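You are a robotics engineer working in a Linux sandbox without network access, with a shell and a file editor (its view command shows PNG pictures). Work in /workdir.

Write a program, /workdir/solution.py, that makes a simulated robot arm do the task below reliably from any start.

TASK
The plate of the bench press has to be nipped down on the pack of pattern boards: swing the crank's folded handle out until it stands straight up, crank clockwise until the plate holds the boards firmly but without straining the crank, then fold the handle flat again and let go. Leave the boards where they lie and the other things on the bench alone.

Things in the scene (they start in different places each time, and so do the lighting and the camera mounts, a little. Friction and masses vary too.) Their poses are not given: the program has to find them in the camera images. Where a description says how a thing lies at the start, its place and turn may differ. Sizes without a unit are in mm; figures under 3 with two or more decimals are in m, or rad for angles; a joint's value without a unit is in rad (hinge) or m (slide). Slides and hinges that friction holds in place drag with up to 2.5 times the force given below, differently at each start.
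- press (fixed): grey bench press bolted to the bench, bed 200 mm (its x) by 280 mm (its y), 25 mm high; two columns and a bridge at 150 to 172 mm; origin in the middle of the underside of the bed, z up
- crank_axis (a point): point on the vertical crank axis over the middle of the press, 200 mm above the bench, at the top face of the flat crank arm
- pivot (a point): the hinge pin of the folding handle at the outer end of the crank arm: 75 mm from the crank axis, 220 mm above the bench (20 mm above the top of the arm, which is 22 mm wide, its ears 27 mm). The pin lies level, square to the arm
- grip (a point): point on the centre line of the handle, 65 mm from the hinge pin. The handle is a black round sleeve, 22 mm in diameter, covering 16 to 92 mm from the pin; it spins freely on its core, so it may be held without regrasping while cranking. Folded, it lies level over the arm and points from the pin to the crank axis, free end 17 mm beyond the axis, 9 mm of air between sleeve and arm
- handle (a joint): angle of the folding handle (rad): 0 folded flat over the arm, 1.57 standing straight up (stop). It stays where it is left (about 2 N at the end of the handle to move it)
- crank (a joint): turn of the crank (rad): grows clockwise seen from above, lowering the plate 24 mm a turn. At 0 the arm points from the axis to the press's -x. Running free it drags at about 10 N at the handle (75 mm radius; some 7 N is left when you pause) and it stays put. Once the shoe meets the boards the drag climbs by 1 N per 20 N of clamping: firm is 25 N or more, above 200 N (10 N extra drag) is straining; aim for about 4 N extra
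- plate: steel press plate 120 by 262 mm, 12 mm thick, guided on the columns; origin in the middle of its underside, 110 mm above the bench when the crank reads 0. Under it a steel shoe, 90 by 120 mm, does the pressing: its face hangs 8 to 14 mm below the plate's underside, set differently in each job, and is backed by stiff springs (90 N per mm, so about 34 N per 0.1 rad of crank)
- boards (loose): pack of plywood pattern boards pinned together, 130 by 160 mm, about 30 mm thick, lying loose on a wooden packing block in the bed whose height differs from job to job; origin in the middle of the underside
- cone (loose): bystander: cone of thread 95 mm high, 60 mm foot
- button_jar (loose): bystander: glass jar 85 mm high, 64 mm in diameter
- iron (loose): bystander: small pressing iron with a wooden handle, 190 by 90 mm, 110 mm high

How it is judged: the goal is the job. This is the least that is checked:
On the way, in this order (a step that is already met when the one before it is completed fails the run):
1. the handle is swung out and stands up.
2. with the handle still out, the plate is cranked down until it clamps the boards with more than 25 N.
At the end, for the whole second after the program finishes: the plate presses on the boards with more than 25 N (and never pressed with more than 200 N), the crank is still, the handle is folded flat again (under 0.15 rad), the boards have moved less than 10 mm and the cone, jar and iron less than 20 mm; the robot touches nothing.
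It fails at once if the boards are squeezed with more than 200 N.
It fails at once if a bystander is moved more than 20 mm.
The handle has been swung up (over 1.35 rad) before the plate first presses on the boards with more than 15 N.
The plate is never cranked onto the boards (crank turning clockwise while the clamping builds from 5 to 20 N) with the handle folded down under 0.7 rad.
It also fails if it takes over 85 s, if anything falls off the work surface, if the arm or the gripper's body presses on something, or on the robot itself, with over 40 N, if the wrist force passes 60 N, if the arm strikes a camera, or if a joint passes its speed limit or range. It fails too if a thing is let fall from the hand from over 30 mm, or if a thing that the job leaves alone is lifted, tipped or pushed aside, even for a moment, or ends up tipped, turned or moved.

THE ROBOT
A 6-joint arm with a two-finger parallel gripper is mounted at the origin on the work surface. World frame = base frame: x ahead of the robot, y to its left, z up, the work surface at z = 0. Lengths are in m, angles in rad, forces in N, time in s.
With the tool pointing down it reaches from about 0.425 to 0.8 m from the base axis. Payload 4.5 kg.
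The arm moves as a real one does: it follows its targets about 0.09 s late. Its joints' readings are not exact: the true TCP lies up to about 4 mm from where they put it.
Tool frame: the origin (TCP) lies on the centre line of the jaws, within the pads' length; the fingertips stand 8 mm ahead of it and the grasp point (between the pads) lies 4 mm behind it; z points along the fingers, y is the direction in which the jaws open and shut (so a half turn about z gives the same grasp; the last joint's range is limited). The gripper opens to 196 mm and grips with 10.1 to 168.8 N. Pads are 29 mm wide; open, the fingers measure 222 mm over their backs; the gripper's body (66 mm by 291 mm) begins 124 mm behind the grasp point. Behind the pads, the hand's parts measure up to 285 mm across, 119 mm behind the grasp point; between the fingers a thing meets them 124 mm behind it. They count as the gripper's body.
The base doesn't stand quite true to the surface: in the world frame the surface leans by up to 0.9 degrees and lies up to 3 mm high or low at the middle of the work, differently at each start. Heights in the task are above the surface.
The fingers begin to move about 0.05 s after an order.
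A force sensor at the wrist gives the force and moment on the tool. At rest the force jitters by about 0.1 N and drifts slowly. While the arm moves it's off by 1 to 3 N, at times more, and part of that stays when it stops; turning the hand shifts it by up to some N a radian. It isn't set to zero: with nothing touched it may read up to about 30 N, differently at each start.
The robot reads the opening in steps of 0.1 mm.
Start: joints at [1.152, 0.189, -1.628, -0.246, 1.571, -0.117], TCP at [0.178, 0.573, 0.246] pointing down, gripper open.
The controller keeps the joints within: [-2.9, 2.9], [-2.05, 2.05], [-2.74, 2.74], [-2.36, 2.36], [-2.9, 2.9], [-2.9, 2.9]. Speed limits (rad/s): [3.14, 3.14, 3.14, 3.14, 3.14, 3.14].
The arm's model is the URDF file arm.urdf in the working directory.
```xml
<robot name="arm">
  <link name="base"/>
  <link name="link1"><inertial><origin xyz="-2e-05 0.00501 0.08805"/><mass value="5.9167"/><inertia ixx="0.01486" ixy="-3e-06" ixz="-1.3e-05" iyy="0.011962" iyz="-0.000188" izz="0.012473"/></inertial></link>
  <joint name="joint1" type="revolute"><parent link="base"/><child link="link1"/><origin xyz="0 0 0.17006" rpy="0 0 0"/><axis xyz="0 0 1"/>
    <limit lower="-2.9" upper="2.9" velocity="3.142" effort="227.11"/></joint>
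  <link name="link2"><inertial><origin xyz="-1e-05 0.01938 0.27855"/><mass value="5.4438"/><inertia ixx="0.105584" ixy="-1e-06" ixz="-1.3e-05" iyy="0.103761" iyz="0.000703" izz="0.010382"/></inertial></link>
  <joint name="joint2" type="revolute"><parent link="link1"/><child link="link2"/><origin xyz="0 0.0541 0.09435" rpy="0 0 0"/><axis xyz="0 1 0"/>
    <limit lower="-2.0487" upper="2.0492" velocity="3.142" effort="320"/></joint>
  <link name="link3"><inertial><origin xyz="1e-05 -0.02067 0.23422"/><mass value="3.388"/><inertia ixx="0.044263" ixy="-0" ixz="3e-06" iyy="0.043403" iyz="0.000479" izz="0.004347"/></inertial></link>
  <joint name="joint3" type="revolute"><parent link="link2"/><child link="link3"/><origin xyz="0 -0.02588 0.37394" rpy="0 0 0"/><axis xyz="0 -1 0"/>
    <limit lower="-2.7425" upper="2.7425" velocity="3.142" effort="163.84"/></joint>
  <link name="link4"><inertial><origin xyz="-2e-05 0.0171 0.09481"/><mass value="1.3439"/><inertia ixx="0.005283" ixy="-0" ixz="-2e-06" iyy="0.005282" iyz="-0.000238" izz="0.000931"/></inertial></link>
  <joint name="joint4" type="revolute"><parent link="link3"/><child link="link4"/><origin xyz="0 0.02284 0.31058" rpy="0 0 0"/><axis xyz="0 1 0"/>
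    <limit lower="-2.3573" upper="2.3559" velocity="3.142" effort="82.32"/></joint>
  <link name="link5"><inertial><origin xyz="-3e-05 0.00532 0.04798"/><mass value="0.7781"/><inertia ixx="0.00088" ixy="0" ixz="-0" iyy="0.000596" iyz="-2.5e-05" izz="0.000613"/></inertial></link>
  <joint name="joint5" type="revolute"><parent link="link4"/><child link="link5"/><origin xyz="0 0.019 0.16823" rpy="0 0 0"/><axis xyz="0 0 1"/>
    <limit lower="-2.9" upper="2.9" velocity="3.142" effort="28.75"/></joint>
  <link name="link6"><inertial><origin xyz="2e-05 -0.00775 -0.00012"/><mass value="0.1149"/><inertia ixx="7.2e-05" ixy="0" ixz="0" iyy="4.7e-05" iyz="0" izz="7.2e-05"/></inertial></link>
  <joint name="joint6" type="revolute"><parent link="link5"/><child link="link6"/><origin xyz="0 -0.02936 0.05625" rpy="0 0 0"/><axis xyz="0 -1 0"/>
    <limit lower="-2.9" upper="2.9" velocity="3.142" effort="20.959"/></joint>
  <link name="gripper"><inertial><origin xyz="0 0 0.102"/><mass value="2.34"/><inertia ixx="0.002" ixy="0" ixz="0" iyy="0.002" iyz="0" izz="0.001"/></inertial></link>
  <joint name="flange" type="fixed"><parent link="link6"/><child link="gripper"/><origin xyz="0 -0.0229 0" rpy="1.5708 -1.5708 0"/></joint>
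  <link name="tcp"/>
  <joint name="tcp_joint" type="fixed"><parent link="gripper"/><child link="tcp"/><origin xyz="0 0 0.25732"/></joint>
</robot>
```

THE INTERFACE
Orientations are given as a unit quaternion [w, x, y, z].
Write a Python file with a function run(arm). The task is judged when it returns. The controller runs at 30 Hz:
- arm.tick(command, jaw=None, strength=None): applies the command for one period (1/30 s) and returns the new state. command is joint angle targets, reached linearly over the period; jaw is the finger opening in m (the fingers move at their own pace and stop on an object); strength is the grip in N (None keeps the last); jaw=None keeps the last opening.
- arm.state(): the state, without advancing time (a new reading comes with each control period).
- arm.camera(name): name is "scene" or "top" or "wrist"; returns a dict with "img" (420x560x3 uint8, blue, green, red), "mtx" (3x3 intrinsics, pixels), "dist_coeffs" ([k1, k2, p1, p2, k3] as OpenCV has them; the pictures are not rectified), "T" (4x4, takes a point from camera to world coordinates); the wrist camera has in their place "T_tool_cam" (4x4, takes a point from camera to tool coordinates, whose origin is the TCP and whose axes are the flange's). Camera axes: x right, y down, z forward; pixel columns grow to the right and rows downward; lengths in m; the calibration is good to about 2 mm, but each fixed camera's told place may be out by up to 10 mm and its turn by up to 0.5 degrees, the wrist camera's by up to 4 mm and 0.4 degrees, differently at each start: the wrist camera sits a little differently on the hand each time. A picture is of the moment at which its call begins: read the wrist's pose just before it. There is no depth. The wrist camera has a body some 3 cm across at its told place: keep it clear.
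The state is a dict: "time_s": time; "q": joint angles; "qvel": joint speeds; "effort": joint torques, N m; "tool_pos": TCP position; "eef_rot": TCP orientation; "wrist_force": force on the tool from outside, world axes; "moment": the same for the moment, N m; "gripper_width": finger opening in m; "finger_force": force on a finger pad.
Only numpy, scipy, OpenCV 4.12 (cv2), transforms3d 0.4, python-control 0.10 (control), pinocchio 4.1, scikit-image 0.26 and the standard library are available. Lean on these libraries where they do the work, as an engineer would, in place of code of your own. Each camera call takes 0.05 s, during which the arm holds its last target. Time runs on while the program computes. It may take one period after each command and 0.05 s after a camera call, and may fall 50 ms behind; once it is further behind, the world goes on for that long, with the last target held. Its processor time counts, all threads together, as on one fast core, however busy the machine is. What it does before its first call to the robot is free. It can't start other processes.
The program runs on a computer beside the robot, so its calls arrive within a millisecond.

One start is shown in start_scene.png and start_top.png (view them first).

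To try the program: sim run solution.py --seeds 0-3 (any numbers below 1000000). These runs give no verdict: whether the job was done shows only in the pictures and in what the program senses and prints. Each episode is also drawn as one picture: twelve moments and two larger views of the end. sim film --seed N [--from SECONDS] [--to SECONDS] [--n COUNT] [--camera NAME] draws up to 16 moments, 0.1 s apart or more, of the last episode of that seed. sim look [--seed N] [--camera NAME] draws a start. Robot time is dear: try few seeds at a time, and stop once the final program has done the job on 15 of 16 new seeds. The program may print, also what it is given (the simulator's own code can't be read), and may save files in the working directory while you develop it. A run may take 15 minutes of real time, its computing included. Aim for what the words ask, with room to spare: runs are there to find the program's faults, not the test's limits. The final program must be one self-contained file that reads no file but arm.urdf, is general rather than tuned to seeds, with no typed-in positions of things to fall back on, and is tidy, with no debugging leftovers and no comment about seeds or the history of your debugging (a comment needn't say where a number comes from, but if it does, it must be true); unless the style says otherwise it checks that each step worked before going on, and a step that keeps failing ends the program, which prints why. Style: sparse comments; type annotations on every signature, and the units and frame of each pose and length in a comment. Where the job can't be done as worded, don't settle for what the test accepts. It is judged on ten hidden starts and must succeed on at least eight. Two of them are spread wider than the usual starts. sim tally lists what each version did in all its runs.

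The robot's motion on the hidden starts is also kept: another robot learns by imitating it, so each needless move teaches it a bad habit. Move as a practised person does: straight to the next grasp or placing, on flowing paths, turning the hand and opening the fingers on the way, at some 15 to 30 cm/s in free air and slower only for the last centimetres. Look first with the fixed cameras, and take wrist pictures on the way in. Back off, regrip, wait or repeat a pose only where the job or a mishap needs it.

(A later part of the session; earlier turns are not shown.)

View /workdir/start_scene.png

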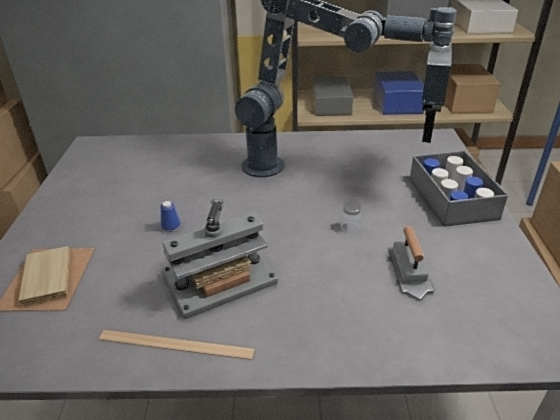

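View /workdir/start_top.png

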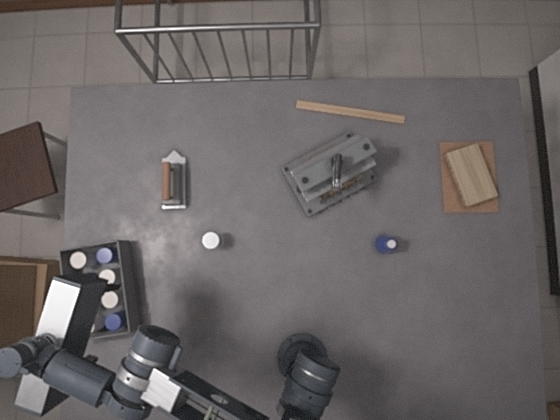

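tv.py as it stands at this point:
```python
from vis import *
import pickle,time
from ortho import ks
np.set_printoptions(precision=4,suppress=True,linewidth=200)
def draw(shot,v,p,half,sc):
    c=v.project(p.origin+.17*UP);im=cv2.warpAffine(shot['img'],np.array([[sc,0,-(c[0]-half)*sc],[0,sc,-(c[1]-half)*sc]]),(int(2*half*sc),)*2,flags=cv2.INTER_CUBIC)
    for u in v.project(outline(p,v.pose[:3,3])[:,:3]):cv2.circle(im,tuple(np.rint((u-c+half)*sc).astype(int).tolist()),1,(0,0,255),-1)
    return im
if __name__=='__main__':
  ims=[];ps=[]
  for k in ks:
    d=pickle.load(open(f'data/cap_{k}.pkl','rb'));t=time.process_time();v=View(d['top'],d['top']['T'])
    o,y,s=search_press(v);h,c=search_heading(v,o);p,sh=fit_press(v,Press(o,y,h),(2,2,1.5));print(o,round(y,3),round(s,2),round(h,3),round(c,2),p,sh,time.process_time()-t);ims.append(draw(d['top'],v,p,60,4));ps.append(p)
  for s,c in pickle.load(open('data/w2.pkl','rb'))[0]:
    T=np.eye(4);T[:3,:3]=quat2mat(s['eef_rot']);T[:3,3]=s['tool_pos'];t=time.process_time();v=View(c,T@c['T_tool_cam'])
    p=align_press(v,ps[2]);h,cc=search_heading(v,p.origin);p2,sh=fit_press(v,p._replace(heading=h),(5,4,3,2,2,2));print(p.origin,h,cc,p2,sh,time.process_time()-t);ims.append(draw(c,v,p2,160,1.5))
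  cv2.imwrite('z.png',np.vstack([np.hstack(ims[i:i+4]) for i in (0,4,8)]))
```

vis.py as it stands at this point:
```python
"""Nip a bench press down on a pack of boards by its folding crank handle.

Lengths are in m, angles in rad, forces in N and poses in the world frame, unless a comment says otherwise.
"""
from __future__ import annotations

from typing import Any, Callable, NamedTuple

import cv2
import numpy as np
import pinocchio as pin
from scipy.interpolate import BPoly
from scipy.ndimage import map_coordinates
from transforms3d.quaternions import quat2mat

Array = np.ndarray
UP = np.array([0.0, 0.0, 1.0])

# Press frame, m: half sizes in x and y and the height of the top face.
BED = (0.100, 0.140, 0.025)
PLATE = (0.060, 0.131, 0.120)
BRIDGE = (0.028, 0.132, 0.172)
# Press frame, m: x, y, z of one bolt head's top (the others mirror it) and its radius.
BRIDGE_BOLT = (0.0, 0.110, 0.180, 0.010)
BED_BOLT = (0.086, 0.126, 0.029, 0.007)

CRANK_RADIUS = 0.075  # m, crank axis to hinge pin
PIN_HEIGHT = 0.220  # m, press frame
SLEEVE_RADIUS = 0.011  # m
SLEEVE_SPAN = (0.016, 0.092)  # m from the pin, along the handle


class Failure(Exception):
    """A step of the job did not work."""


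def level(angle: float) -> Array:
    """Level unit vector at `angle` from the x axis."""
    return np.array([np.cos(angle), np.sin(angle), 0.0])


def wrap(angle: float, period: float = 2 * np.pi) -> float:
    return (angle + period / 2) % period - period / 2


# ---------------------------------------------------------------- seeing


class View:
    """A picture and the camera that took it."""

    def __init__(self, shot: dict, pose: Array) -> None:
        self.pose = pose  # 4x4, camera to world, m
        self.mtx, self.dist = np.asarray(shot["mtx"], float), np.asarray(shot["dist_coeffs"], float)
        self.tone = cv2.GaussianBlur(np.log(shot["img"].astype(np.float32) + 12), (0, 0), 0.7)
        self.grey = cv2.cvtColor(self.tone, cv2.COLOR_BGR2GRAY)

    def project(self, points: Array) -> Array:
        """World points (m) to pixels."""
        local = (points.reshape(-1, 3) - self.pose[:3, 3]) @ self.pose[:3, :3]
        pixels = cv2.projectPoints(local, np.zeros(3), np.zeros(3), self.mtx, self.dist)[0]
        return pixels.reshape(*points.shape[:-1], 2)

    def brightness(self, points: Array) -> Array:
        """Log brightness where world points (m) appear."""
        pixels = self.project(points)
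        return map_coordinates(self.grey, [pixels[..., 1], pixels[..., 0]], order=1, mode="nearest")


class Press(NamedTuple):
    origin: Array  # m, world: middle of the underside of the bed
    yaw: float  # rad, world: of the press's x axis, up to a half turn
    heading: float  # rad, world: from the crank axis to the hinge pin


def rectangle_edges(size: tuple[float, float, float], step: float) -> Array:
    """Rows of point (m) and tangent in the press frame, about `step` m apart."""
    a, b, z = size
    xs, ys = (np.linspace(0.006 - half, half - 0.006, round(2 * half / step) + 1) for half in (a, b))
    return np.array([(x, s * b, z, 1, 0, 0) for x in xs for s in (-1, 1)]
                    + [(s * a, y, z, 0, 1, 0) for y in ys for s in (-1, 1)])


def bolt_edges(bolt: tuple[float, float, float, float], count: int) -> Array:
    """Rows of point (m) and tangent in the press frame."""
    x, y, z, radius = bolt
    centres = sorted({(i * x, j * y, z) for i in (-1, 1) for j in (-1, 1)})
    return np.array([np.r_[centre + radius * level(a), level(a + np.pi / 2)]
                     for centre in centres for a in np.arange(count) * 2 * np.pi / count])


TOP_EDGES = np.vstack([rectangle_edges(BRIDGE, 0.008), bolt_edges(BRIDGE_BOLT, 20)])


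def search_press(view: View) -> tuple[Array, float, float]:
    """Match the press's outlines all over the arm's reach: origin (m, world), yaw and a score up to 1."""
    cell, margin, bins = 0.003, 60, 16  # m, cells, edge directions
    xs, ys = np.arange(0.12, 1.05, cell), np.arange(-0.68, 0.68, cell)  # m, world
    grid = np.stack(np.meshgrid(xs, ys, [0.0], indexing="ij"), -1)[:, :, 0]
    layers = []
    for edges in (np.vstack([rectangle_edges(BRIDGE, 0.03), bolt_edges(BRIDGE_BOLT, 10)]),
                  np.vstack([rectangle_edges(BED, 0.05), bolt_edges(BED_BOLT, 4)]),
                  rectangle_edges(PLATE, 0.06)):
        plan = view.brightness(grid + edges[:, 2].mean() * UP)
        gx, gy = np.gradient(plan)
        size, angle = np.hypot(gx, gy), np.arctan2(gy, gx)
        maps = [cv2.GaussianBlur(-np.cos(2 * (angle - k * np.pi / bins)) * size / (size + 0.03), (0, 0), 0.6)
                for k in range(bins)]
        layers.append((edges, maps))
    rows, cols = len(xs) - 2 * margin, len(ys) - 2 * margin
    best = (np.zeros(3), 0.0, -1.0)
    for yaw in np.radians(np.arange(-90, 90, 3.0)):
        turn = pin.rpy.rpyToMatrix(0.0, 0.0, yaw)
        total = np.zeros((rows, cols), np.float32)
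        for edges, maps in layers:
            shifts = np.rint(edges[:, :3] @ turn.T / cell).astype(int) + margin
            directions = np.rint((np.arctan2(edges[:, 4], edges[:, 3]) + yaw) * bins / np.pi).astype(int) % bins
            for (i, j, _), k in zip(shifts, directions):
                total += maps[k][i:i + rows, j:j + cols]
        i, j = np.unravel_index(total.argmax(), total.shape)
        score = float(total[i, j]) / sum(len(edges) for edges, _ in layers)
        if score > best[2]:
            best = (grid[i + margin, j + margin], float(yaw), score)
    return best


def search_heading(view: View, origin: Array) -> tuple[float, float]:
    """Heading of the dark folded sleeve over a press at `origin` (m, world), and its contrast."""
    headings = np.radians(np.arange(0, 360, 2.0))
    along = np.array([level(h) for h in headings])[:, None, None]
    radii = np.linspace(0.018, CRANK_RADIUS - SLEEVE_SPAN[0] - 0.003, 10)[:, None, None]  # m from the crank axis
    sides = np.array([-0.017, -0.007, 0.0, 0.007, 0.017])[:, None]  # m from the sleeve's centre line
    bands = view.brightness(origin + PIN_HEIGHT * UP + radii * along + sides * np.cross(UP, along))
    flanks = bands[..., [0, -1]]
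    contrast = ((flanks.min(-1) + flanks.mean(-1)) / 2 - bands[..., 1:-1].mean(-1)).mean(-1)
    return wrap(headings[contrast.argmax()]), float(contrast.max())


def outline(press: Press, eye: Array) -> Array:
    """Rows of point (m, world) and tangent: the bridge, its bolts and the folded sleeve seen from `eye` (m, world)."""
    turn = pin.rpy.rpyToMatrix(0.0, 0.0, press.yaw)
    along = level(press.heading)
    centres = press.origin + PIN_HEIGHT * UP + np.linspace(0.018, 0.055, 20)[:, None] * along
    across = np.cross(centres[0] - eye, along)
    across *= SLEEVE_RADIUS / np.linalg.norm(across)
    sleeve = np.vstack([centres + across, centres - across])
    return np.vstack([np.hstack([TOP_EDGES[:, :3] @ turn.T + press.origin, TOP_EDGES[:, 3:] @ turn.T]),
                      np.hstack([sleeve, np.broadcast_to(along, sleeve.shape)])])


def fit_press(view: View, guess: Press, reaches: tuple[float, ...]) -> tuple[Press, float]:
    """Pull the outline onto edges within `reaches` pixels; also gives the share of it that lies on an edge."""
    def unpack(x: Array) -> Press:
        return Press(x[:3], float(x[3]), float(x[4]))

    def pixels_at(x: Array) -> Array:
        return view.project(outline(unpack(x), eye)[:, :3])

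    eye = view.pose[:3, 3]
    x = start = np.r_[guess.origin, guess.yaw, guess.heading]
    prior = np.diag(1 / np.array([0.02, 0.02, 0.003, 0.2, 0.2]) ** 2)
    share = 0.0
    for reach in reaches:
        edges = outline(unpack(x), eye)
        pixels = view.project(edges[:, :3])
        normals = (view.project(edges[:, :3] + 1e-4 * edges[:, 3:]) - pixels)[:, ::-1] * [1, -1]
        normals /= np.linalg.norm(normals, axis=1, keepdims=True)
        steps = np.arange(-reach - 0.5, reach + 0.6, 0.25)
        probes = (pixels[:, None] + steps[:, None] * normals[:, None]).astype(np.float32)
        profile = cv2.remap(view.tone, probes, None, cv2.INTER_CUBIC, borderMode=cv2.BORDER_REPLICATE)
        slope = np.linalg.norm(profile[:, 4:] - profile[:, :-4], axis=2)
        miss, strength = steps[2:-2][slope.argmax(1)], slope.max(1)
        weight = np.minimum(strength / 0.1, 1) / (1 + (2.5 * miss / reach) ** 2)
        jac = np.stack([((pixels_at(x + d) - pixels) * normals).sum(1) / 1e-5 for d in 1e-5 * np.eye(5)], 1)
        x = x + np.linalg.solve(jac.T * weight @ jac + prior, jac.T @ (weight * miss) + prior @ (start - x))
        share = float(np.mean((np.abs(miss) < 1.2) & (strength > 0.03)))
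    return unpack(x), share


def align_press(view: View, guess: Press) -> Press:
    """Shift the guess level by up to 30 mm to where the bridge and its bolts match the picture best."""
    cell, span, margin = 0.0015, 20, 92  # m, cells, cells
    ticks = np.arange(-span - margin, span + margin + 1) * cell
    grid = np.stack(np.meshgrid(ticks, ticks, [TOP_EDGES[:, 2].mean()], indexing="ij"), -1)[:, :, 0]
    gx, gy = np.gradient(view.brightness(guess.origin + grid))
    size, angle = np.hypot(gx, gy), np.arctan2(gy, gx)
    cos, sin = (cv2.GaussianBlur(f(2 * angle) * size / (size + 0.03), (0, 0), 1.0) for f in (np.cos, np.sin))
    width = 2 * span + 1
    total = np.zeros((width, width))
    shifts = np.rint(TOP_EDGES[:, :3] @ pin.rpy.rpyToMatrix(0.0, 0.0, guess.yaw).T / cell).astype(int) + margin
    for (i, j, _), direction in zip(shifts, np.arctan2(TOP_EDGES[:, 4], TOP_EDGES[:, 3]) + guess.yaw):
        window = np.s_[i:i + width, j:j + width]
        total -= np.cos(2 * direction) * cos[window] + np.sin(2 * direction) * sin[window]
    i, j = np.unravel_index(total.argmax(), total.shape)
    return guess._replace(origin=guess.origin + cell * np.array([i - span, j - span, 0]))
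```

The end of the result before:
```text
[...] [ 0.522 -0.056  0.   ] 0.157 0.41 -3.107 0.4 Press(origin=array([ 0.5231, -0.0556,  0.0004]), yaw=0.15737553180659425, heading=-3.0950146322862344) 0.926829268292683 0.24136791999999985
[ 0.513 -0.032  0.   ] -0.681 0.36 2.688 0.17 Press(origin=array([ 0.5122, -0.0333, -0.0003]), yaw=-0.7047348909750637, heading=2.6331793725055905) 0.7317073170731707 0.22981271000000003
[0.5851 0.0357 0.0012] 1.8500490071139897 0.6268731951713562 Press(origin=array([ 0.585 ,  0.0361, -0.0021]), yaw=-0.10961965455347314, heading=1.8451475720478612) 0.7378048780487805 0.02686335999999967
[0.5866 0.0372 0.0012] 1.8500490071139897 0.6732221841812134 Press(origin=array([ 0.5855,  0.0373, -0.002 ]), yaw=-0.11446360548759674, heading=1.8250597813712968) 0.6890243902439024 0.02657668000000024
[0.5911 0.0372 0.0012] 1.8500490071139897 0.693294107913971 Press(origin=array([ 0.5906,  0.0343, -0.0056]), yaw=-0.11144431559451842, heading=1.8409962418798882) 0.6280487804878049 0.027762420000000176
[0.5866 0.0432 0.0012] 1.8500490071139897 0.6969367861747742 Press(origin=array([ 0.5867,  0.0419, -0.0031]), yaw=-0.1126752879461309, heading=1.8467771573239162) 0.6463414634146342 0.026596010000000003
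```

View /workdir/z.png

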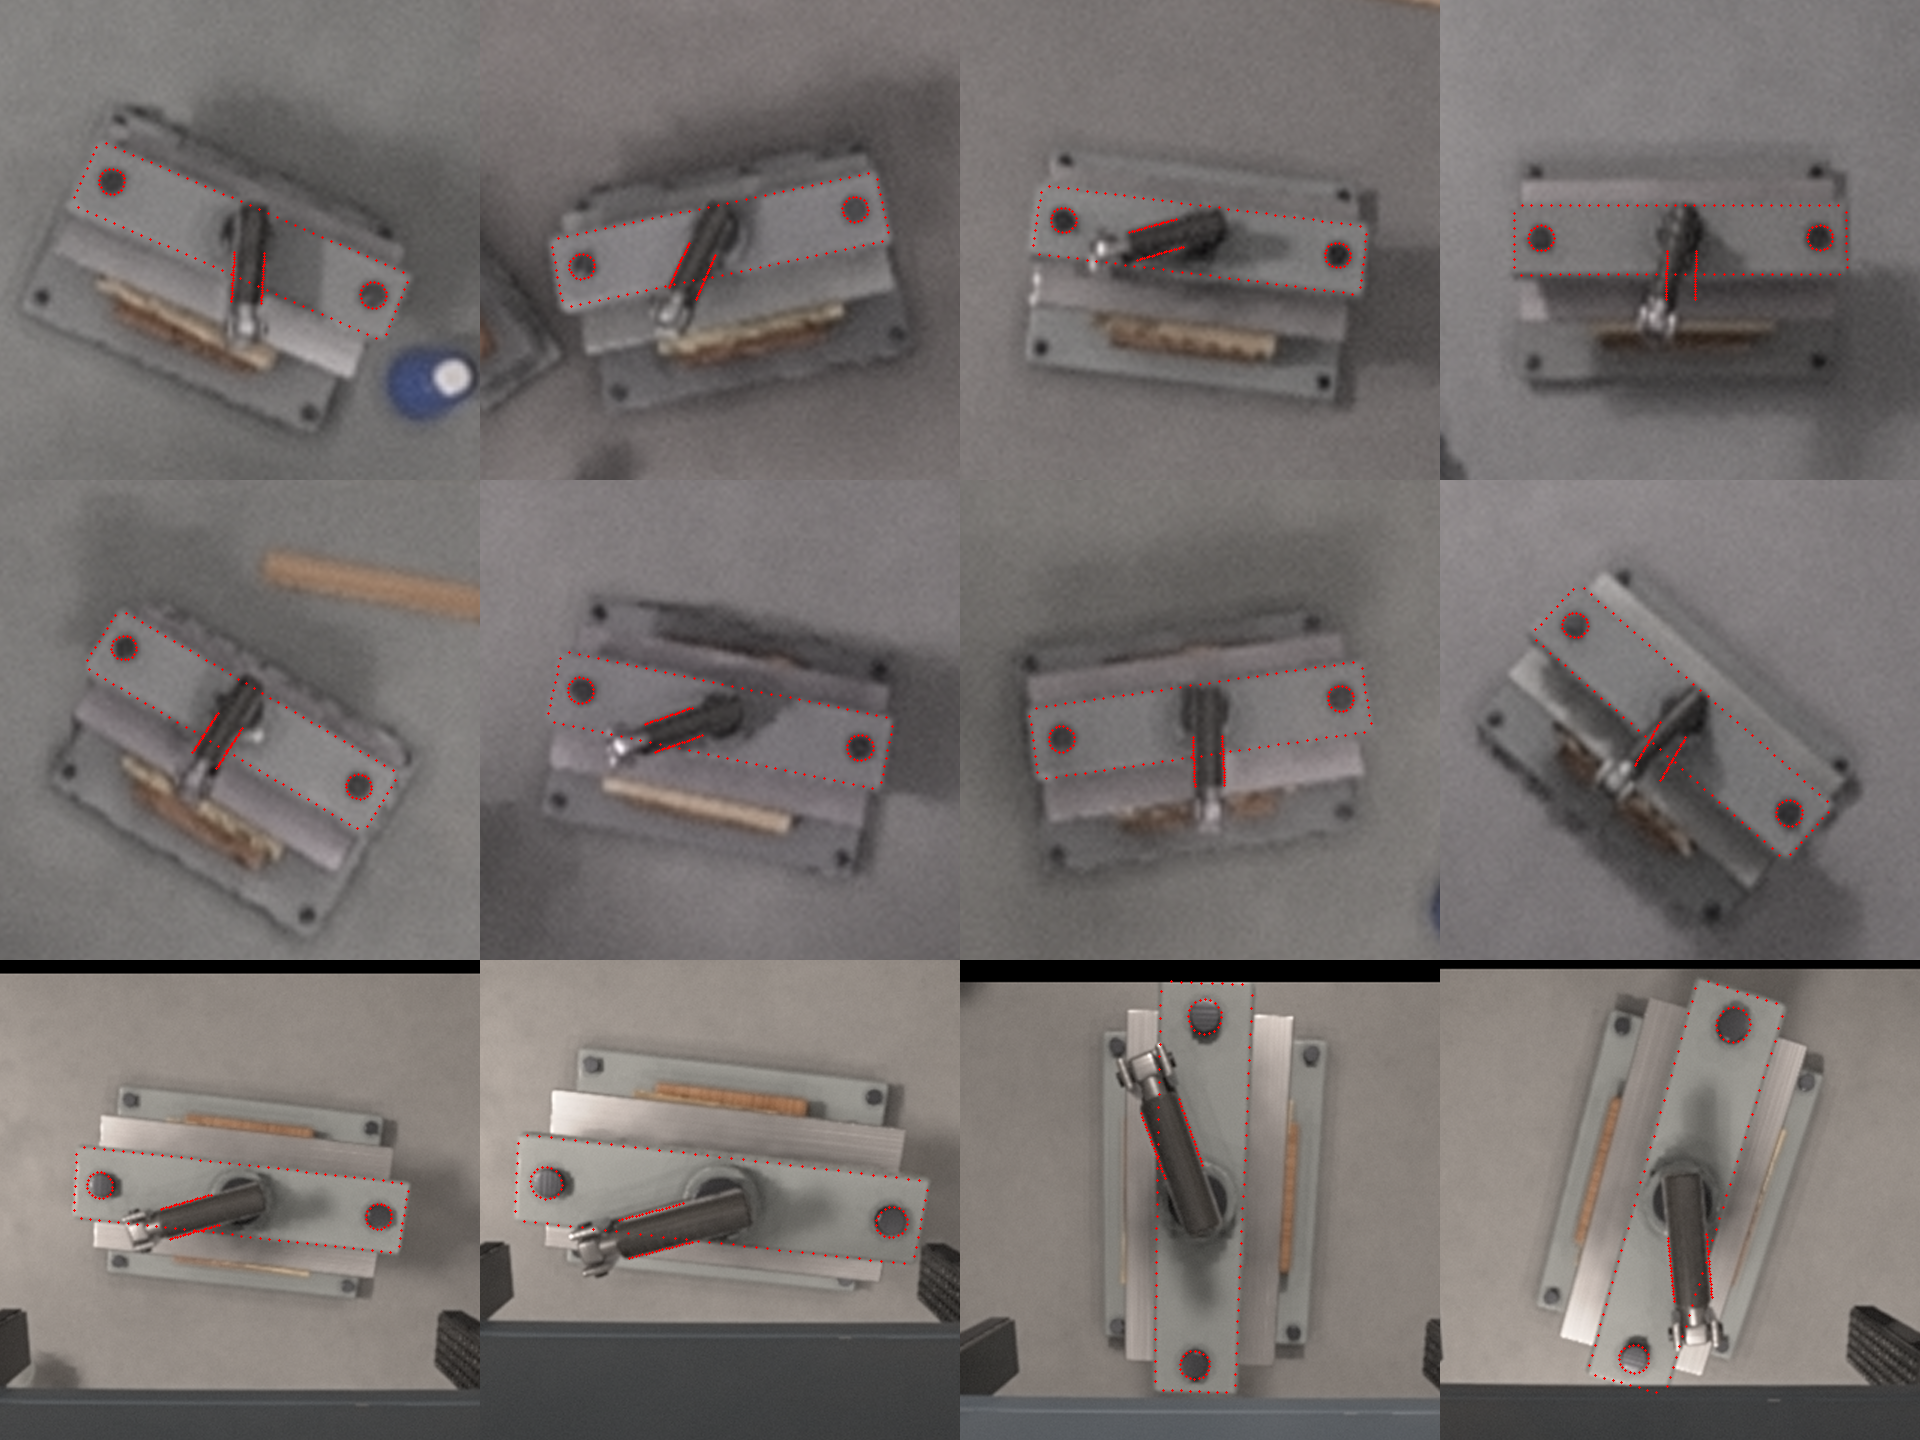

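```bash
cd /workdir; python3 - <<'E'
s=open('vis.py').read()
s=s.replace('''    return wrap(headings[contrast.argmax()]), float(contrast.max())''','''    patch = np.linspace(-0.010, 0.010, 9)[:, None]  # m from the middle of the hinge
    hinge = view.brightness(origin + PIN_HEIGHT * UP + (CRANK_RADIUS + patch[:, None]) * along
                            + patch * np.cross(UP, along))
    contrast += hinge.std((1, 2)) + 0.5 * (hinge.mean((1, 2)) - bands.mean((1, 2)))
    return wrap(headings[contrast.argmax()]), float(contrast.max())''').replace("dark folded sleeve over a press at `origin` (m, world), and its contrast","dark sleeve and its shiny hinge over a press at `origin` (m, world), and their contrast")
open('vis.py','w').write(s)
E
OMP_NUM_THREADS=1 python3 tv.py | cut -c1-170
cat > mot0.py <<'E'

DT=1/30
def ease(u): u=np.clip(u,0,1); return u*u*(3-2*u)
class Robot:
    def __init__(s,arm):
        s.M=pin.buildModelFromUrdf('arm.urdf');s.D=s.M.createData();s.F=s.M.getFrameId('tcp');s.arm=arm
        s.state=arm.state();s.q=s.state['q'];s.pos=s.state['tool_pos'];R=quat2mat(s.state['eef_rot']);s.yaw=np.arctan2(R[1,0],R[0,0]);s.log=[];s.tag='';s.bias=s.state['wrist_force']
    def step(s,p,yaw,jaw=None,st=None,**k):
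        c,n=np.cos(yaw),np.sin(yaw);R=np.array([[c,n,0],[n,-c,0],[0,0,-1.]]);q=s.q
        for _ in range(3):
            J=pin.computeFrameJacobian(s.M,s.D,q,s.F,pin.LOCAL_WORLD_ALIGNED);T=pin.updateFramePlacement(s.M,s.D,s.F)
            q=q+np.linalg.solve(J,np.r_[p-T.translation,pin.log3(R@T.rotation.T)])
        s.q=q;s.pos=p;s.yaw=yaw;s.state=s.arm.tick(q,jaw,st);s.f=s.state['wrist_force']-s.bias
        s.log.append(dict(s.state,cmd=p,yaw=yaw,f=s.f,tag=s.tag,**k))
        if np.linalg.norm(s.f)>50: raise Failure('force')
    def look(s):
        st=s.arm.state();c=s.arm.camera('wrist');T=np.eye(4);T[:3,:3]=quat2mat(st['eef_rot']);T[:3,3]=st['tool_pos'];SH.append((st,c,s.arm.camera('scene')));return View(c,T@c['T_tool_cam'])
    def go(s,p,yaw,t,jaw=None):
        a,y=s.pos,s.yaw;n=int(t/DT)
        for i in range(n+6):u=ease((i+1)/n);s.step(a+(p-a)*u,y+(yaw-y)*u,jaw)
SH=[]
def run(arm):
    import pickle
    r=Robot(arm)
    try: job(r)
    finally: pickle.dump((r.log,SH),open('data/log.pkl','wb'))
def job(r):
    c=r.arm.camera('top');v=View(c,c['T']);o,y,_=search_press(v);h,_=search_heading(v,o);p,_=fit_press(v,Press(o,y,h),(2,2,1.5))
    r.go(p.origin+.32*UP+.06*level(p.heading),wrap(p.heading+np.pi),3,.06)
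    v=r.look();p=align_press(v,p);h,_=search_heading(v,p.origin);p,sh=fit_press(v,p._replace(heading=h),(5,4,3,2,2));print(p,sh)
    e=level(p.heading);n=np.cross(UP,e);piv=p.origin+.22*UP+.075*e;yaw=wrap(p.heading+np.pi)
    r.go(piv-.065*e-.002*UP,yaw,1.5);r.bias=r.state['wrist_force'];r.look()
    r.tag='grip';G=.0003*DT
    for i in range(40): r.step(r.pos+G*(r.f@n)*n*(i>0),yaw,0.,12,ax=np.array([UP,-e,n]))
    r.look();r.tag='swing';off=r.pos-(piv-.065*e)
    for i in range(85):
        a=1.53*ease(i/75);d=-e*np.cos(a)+UP*np.sin(a);t=e*np.sin(a)+UP*np.cos(a)
        off=off+G*(r.f@n)*n
        r.step(piv+.065*d+off,yaw,ax=np.array([t,d,n]))
    r.look();r.tag='push'
    for i in range(45):
        r.step(r.pos+e*.01*DT,yaw,ax=np.array([e,UP,n]))
        if r.f@e<-14:break
    r.look();r.tag='crank';c=r.pos-.075*e;R=.075;th=p.heading;fs=[]
    for i in range(600):
        th-=.8*DT*ease(i/15);e=level(th);t=-np.cross(UP,e);R+=G*(r.f@e);c=c+G*r.f[2]*UP
        r.step(c+R*e,yaw,0.,50,ax=np.array([t,e,UP]),th=p.heading-th,R=R);fs.append(-r.f@t)
        if i>60 and np.mean(fs[-6:])>np.median(fs[25:-10])+5:break
    r.tag='stop'
    for i in range(20): r.step(r.pos,yaw,ax=np.array([t,e,UP]))
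    r.look()
E
cat vis.py mot0.py > t0.py; sim run t0.py --seeds 2
cat > pl.py <<'E'
import pickle,numpy as np,cv2,matplotlib;matplotlib.use('Agg');import matplotlib.pyplot as P
L,S=pickle.load(open('data/log.pkl','rb'));L=[l for l in L if 'ax' in l];t=[l['time_s'] for l in L]
f,a=P.subplots(4,figsize=(18,10),sharex=True,height_ratios=[3,1,1,1])
a[0].plot(t,[l['ax']@l['f'] for l in L]);a[0].grid();a[1].plot(t,[(min(30,l['gripper_width']*1000),l['finger_force']) for l in L]);a[2].plot(t,[l.get('R',.075)*1000 for l in L]);a[3].plot(t,[l['ax']@(l['moment']-L[0]['moment']) for l in L]);P.tight_layout();P.savefig('z.png')
cv2.imwrite('z2.png',np.vstack([np.hstack([cv2.resize(s[1]['img'][140:290,200:350],(300,300)) for s in S]),np.hstack([cv2.resize(s[2]['img'][150:260,230:340],(300,300),interpolation=cv2.INTER_CUBIC) for s in S])]))
E
python3 pl.py
```

View /workdir/z.png

View /workdir/z2.png

```text
[ 0.555 -0.14   0.   ] -0.419 0.4 3.037 0.69 Press(origin=array([ 0.5533, -0.1392,  0.0004]), yaw=-0.4283175423580607, heading=3.04947559518849) 0.8353658536585366 0.3281
[0.585 0.211 0.   ] 0.209 0.37 2.758 0.66 Press(origin=array([0.5839, 0.2103, 0.0011]), yaw=0.18692824499860872, heading=2.715883896059485) 0.9085365853658537 0.26999547
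[0.6   0.037 0.   ] -0.105 0.4 1.92 0.7 Press(origin=array([0.5986, 0.0372, 0.0013]), yaw=-0.1147877730074369, heading=1.8678145683118943) 0.8597560975609756 0.235360609
[0.573 0.037 0.   ] 0.052 0.32 3.002 0.58 Press(origin=array([0.5726, 0.0373, 0.0007]), yaw=0.023263701602889424, heading=3.0799409514361495) 0.6463414634146342 0.2452100
[0.696 0.025 0.   ] -0.524 0.33 2.583 0.57 Press(origin=array([ 0.6949,  0.0262, -0.0007]), yaw=-0.540953216916447, heading=2.590507172103679) 0.9024390243902439 0.239519
[0.465 0.067 0.   ] -0.209 0.44 1.92 0.91 Press(origin=array([ 0.465 ,  0.0663, -0.0011]), yaw=-0.22128520692625753, heading=1.8896352915930905) 0.8658536585365854 0.2468
[ 0.522 -0.056  0.   ] 0.157 0.41 -3.142 0.7 Press(origin=array([ 0.5231, -0.0556,  0.0004]), yaw=0.15848425461375262, heading=-3.0978380416407765) 0.926829268292683 0.25
[ 0.513 -0.032  0.   ] -0.681 0.36 2.409 0.56 Press(origin=array([ 0.5123, -0.0331, -0.0002]), yaw=-0.7054743179418886, heading=2.3754320096561985) 0.8170731707317073 0.2
[0.5851 0.0357 0.0013] 1.8500490071139897 1.1017132997512817 Press(origin=array([ 0.585 ,  0.0361, -0.0021]), yaw=-0.109752729133319, heading=1.845523506615705) 0.7195121
[0.5866 0.0387 0.0013] 1.8500490071139897 1.088998556137085 Press(origin=array([ 0.5855,  0.0373, -0.002 ]), yaw=-0.11431312867765506, heading=1.8240839691630184) 0.70121
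[0.5911 0.0372 0.0013] 1.8500490071139897 1.1921876668930054 Press(origin=array([ 0.5906,  0.0343, -0.0056]), yaw=-0.11136259575970323, heading=1.8409380308994912) 0.6341
[0.5866 0.0432 0.0013] 1.8500490071139897 1.2493360042572021 Press(origin=array([ 0.5867,  0.0419, -0.0031]), yaw=-0.11219781825219018, heading=1.846762068428363) 0.64634
seed 2: ran (15.82 s, 0.27 s of it while the program computed)
  peaks (forces smoothed over 0.04 s; joint_speed as a share of its limit): {'wrist_N': 26.57, 'joint_speed': 0.21}
  printed:
    Press(origin=array([ 0.58597031,  0.04160369, -0.00231608]), yaw=-0.1114538326260756, heading=1.846975751386384) 0.676829268292683
seed 2 drawn, picture: /workdir/pics/film_10_2.png
1 run
```

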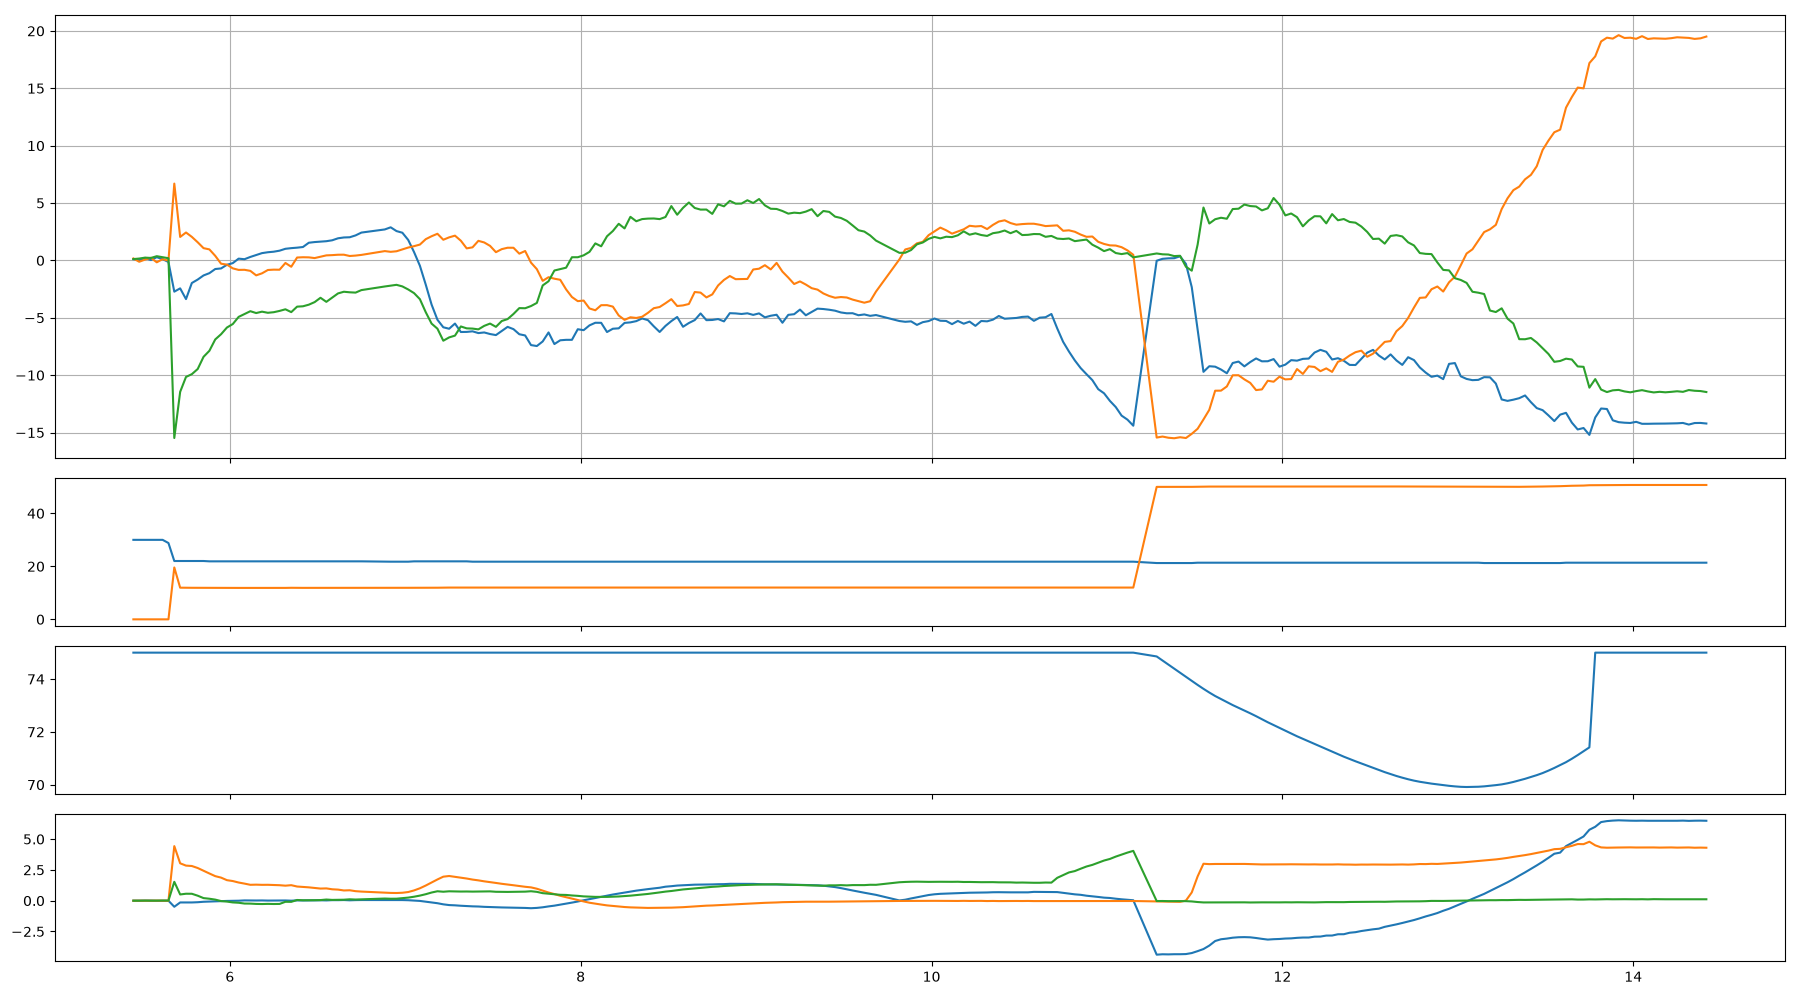

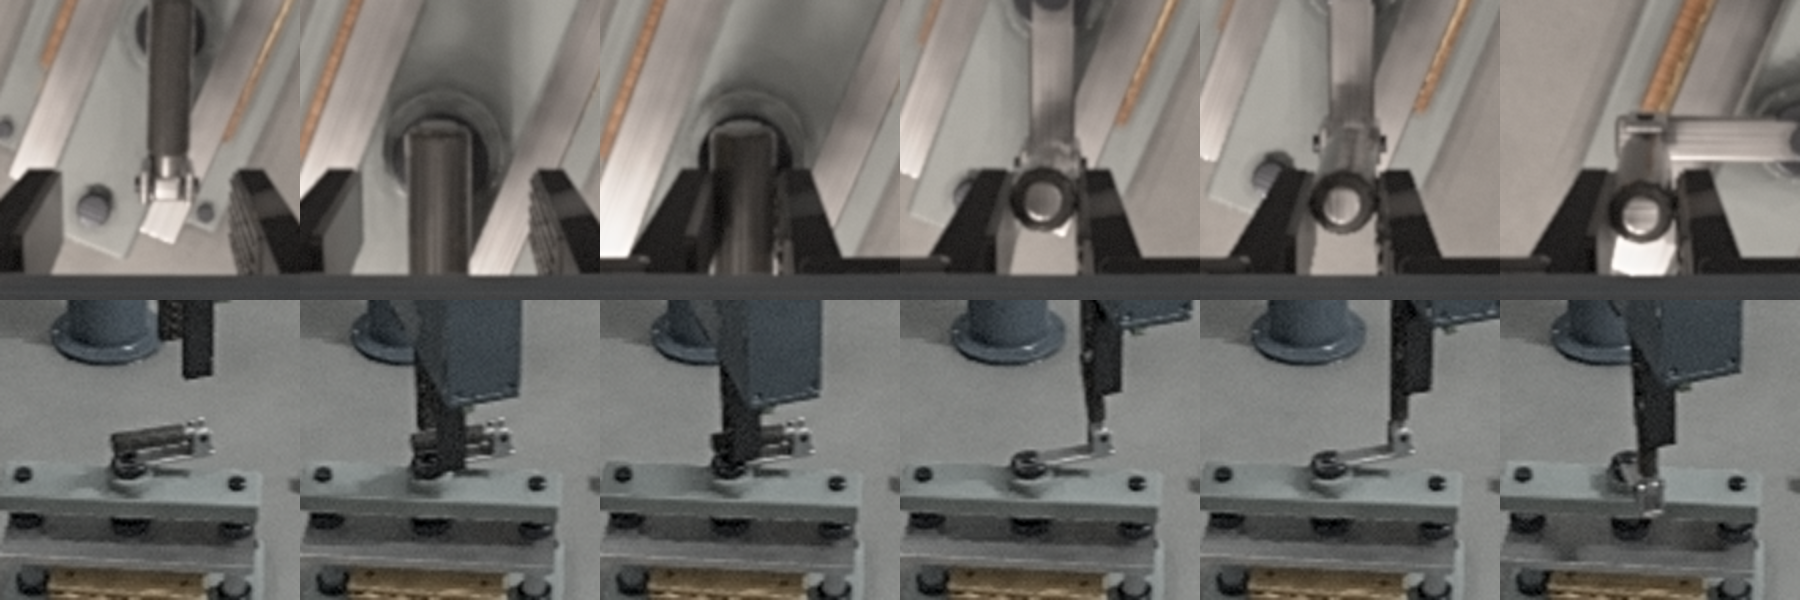

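```bash
cd /workdir; python3 - <<'E'
import pickle,numpy as np
np.set_printoptions(precision=2,suppress=True,linewidth=200)
L,S=pickle.load(open('data/log.pkl','rb'));L=[l for l in L if 'ax' in l]
F=np.array([l['f'] for l in L]);M=np.array([l['moment']-L[0]['moment'] for l in L])
A=np.c_[M[:,:2],np.ones(len(M))];x=np.linalg.lstsq(A,F[:,:2],rcond=None)[0];print(x,1000/x[0,1],1000/x[1,0],(A@x-F[:,:2]).std(0))
for l,m in list(zip(L,M))[::4]:
    fm=np.array([-m[1],m[0],0])/.28;fm[2]=l['f'][2]
    print(l['tag'],round(l['time_s'],2),l['ax']@l['f'],l['ax']@fm,l['ax']@(l['tool_pos']-l['cmd'])*1000,l['tool_pos']*1000,round(l['gripper_width']*1000,1))
E
```

```text
[[-0.07  3.38]
 [-3.08  0.06]
 [ 0.03 -0.25]] 295.7086556818572 -324.1628128006497 [0.5  0.42]
grip 5.45 [0.11 0.17 0.12] [0.11 0.   0.  ] [ 0.11  0.02 -0.09] [583.33  51.23 215.8 ] 60.0
grip 5.58 [ 0.28 -0.16  0.37] [ 0.28  0.02 -0.02] [ 0.1   0.01 -0.08] [583.31  51.23 215.79] 42.9
grip 5.72 [ -2.44   2.05 -11.45] [ -2.44   1.81 -10.84] [ 0.71  0.16 -0.74] [584.14  51.31 216.39] 22.0
grip 5.85 [-1.31  1.07 -8.4 ] [-1.31  0.75 -8.68] [ 0.45  0.19 -0.49] [584.29  51.32 216.13] 22.0
grip 5.98 [-0.38 -0.36 -5.85] [-0.38 -0.26 -5.95] [ 0.37  0.21 -0.49] [584.58  51.39 216.05] 21.9
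grip 6.12 [ 0.3  -0.91 -4.43] [ 0.3  -0.84 -4.61] [ 0.29  0.24 -0.41] [584.71  51.4  215.97] 21.9
grip 6.25 [ 0.76 -0.8  -4.51] [ 0.76 -0.96 -4.56] [ 0.23  0.21 -0.25] [584.73  51.43 215.92] 21.9
grip 6.38 [ 1.11  0.25 -4.03] [ 1.11  0.21 -4.11] [ 0.19  0.17 -0.13] [584.77  51.48 215.87] 21.9
grip 6.52 [ 1.64  0.32 -3.25] [ 1.64  0.18 -3.52] [ 0.19  0.18 -0.06] [584.85  51.49 215.88] 21.9
grip 6.65 [ 2.    0.5  -2.73] [ 2.    0.28 -2.97] [0.13 0.17 0.02] [584.9   51.51 215.81] 21.9
swing 6.88 [ 2.7   0.81 -2.27] [ 2.7   0.62 -2.33] [0.06 0.14 0.05] [584.97  51.57 215.75] 21.8
swing 7.02 [ 1.79  1.12 -2.53] [ 1.79  0.92 -2.51] [-0.66  0.12  0.14] [584.96  51.59 215.85] 21.8
swing 7.15 [-3.85  2.11 -5.51] [-3.85  2.19 -5.3 ] [-2.5   0.05  0.49] [584.74  51.55 216.34] 21.9
swing 7.28 [-5.5   2.16 -6.55] [-5.5   2.12 -7.03] [-4.4  -0.15  0.77] [584.68  51.68 218.11] 21.9
swing 7.42 [-6.33  1.71 -6.01] [-6.3   1.56 -6.1 ] [-5.28 -0.41  0.83] [584.73  52.17 222.  ] 21.8
swing 7.55 [-6.15  0.98 -5.28] [-6.14  0.96 -5.24] [-5.99 -0.71  0.96] [584.58  53.08 226.95] 21.8
swing 7.68 [-6.54  0.82 -4.17] [-6.36  0.35 -4.52] [-6.55 -0.99  1.06] [584.25  54.58 232.71] 21.8
swing 7.82 [-6.28 -1.46 -1.81] [-6.47 -1.08 -2.87] [-6.49 -1.18  1.05] [583.73  56.98 239.43] 21.8
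swing 7.95 [-6.92 -3.19  0.28] [-7.06 -2.98 -0.79] [-5.96 -1.13  0.94] [582.93  60.34 246.71] 21.8
swing 8.08 [-5.43 -4.34  1.48] [-5.96 -3.74  1.16] [-5.56 -0.95  0.79] [581.89  64.5  253.69] 21.8
swing 8.22 [-5.92 -4.8   3.19] [-5.92 -4.79  2.66] [-5.23 -0.71  0.58] [580.63  69.46 260.13] 21.8
swing 8.35 [-5.06 -4.91  3.6 ] [-5.43 -4.65  3.72] [-5.01 -0.42  0.38] [579.14  74.96 265.79] 21.8
swing 8.48 [-5.71 -3.73  3.78] [-5.16 -4.03  4.54] [-4.77 -0.08  0.17] [577.53  80.87 270.62] 21.8
swing 8.62 [-5.45 -3.8   5.05] [-5.25 -3.88  4.9 ] [-4.45  0.22 -0.05] [575.85  86.99 274.49] 21.8
swing 8.75 [-5.19 -2.96  4.06] [-5.07 -3.    4.92] [-4.11  0.54 -0.21] [574.14  92.91 277.41] 21.8
swing 8.88 [-4.62 -1.63  4.95] [-4.85 -1.59  5.  ] [-3.72  0.86 -0.37] [572.56  98.37 279.5 ] 21.8
swing 9.02 [-4.62 -0.72  5.35] [-4.82 -0.69  4.86] [-3.17  1.16 -0.53] [571.16 103.19 280.88] 21.8
swing 9.15 [-5.43 -0.98  4.31] [-4.79 -1.03  4.68] [-2.53  1.38 -0.66] [570.01 107.01 281.66] 21.8
swing 9.28 [-4.78 -2.1   4.25] [-4.58 -2.11  4.56] [-1.72  1.63 -0.82] [569.23 109.71 282.16] 21.8
swing 9.42 [-4.3  -3.1   4.23] [-4.58 -3.09  4.15] [-0.82  1.78 -0.92] [568.8  111.01 282.38] 21.8
swing 9.55 [-4.6  -3.41  3.05] [-4.67 -3.41  2.97] [-0.64  1.81 -0.98] [568.66 111.15 282.41] 21.8
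swing 9.68 [-4.76 -2.71  1.73] [-4.72 -2.72  1.7 ] [-0.62  1.79 -0.94] [568.51 111.13 282.39] 21.8
push 9.92 [-5.62  1.49  1.4 ] [-5.52  1.49  0.98] [-1.44  1.73 -0.82] [568.25 111.66 282.36] 21.8
push 10.05 [-5.26  2.86  1.92] [-5.49  2.86  1.99] [-1.48  1.79 -0.81] [567.88 112.91 282.42] 21.8
push 10.18 [-5.51  2.71  2.53] [-5.42  2.71  2.27] [-1.48  1.86 -0.81] [567.52 114.19 282.49] 21.8
push 10.32 [-5.31  2.73  2.13] [-5.38  2.73  2.39] [-1.47  1.94 -0.84] [567.18 115.49 282.57] 21.8
push 10.45 [-5.05  3.26  2.37] [-5.31  3.26  2.42] [-1.47  1.96 -0.84] [566.82 116.78 282.59] 21.8
push 10.58 [-5.26  3.2   2.3 ] [-5.2   3.2   2.56] [-1.45  2.   -0.85] [566.45 118.08 282.63] 21.8
push 10.72 [-5.93  3.06  1.9 ] [-6.63  3.06  2.49] [-1.49  1.97 -0.85] [566.1  119.33 282.59] 21.8
push 10.85 [-9.38  2.25  1.74] [-9.27  2.25  1.7 ] [-2.25  1.95 -0.78] [565.88 119.85 282.58] 21.8
push 10.98 [-11.58   1.44   0.81] [-11.64   1.44   0.88] [-3.06  1.95 -0.73] [565.69 120.34 282.58] 21.8
push 11.12 [-13.87   0.88   0.64] [-13.94   0.88   0.27] [-3.83  1.9  -0.65] [565.46 120.86 282.53] 21.8
crank 11.35 [  0.18 -15.45   0.51] [  0.24 -15.56   0.51] [ 0.49 -3.44  1.88] [565.34 121.11 282.53] 21.2
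crank 11.48 [ -2.33 -15.11  -0.89] [ -2.39 -15.18  -0.89] [-1.05 -2.84  1.87] [565.49 121.15 282.52] 21.2
crank 11.62 [ -9.26 -11.35   3.59] [-10.64 -11.69   3.59] [-3.31 -2.65  1.75] [567.74 121.39 282.48] 21.4
crank 11.75 [ -8.81 -10.01   4.51] [-10.65 -10.6    4.51] [-4.62 -2.32  1.63] [573.24 122.44 282.52] 21.4
crank 11.88 [ -8.79 -11.24   4.36] [-10.51 -11.06   4.36] [-4.93 -1.76  1.44] [580.44 123.33 282.52] 21.4
crank 12.02 [ -9.08 -10.37   3.92] [-10.54 -10.97   3.92] [-5.04 -1.15  1.28] [587.9  123.51 282.55] 21.4
crank 12.15 [-8.55 -9.23  3.49] [-10.51 -10.68   3.49] [-5.24 -0.64  1.16] [595.27 122.85 282.58] 21.4
crank 12.28 [-8.63 -9.71  4.04] [-10.5  -10.1    4.04] [-5.54 -0.14  1.05] [602.44 121.48 282.61] 21.4
crank 12.42 [-9.11 -8.    3.29] [-10.43  -9.13   3.29] [-5.96  0.36  0.93] [609.36 119.44 282.64] 21.4
crank 12.55 [-8.29 -7.62  1.9 ] [-10.47  -8.11   1.9 ] [-6.49  0.81  0.85] [615.95 116.76 282.66] 21.4
crank 12.68 [-9.1  -5.72  2.09] [-10.5   -6.46   2.09] [-7.18  1.23  0.78] [622.14 113.53 282.67] 21.4
crank 12.82 [-9.77 -3.23  0.57] [-10.61  -4.56   0.57] [-7.94  1.55  0.72] [627.96 109.76 282.67] 21.4
crank 12.95 [-9.01 -1.9  -0.87] [-10.86  -2.35  -0.87] [-8.8   1.8   0.73] [633.34 105.51 282.68] 21.4
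crank 13.08 [-10.43   0.97  -2.73] [-11.37   0.55  -2.73] [-9.72  1.94  0.83] [638.27 100.79 282.72] 21.4
crank 13.22 [-10.73   3.1   -4.5 ] [-11.97   3.65  -4.5 ] [-10.64   1.94   0.92] [642.73  95.6  282.68] 21.2
crank 13.35 [-12.01   6.43  -6.86] [-12.94   7.26  -6.86] [-11.49   1.81   1.11] [646.72  89.92 282.68] 21.2
crank 13.48 [-13.05   9.62  -7.65] [-14.19  11.29  -7.65] [-12.29   1.62   1.33] [650.2   83.84 282.62] 21.2
crank 13.62 [-13.28  13.32  -8.56] [-15.49  15.82  -8.56] [-12.88   1.25   1.69] [653.11  77.22 282.64] 21.4
crank 13.75 [-15.2   17.2  -11.09] [-17.09  20.57 -11.09] [-13.26   0.69   2.04] [655.32  70.12 282.64] 21.4
stop 13.88 [-13.93  19.33 -11.32] [-15.4   23.22 -11.32] [-8.71  1.62  2.05] [656.52  65.64 282.65] 21.4
stop 14.02 [-14.07  19.31 -11.39] [-15.42  23.17 -11.39] [-8.48  1.65  2.01] [656.57  65.41 282.61] 21.4
stop 14.15 [-14.22  19.34 -11.45] [-15.39  23.18 -11.45] [-8.44  1.66  2.04] [656.58  65.37 282.64] 21.4
stop 14.28 [-14.16  19.42 -11.45] [-15.41  23.22 -11.45] [-8.44  1.65  2.01] [656.57  65.36 282.61] 21.4
stop 14.42 [-14.21  19.51 -11.47] [-15.35  23.17 -11.47] [-8.44  1.66  2.05] [656.58  65.37 282.65] 21.4
```

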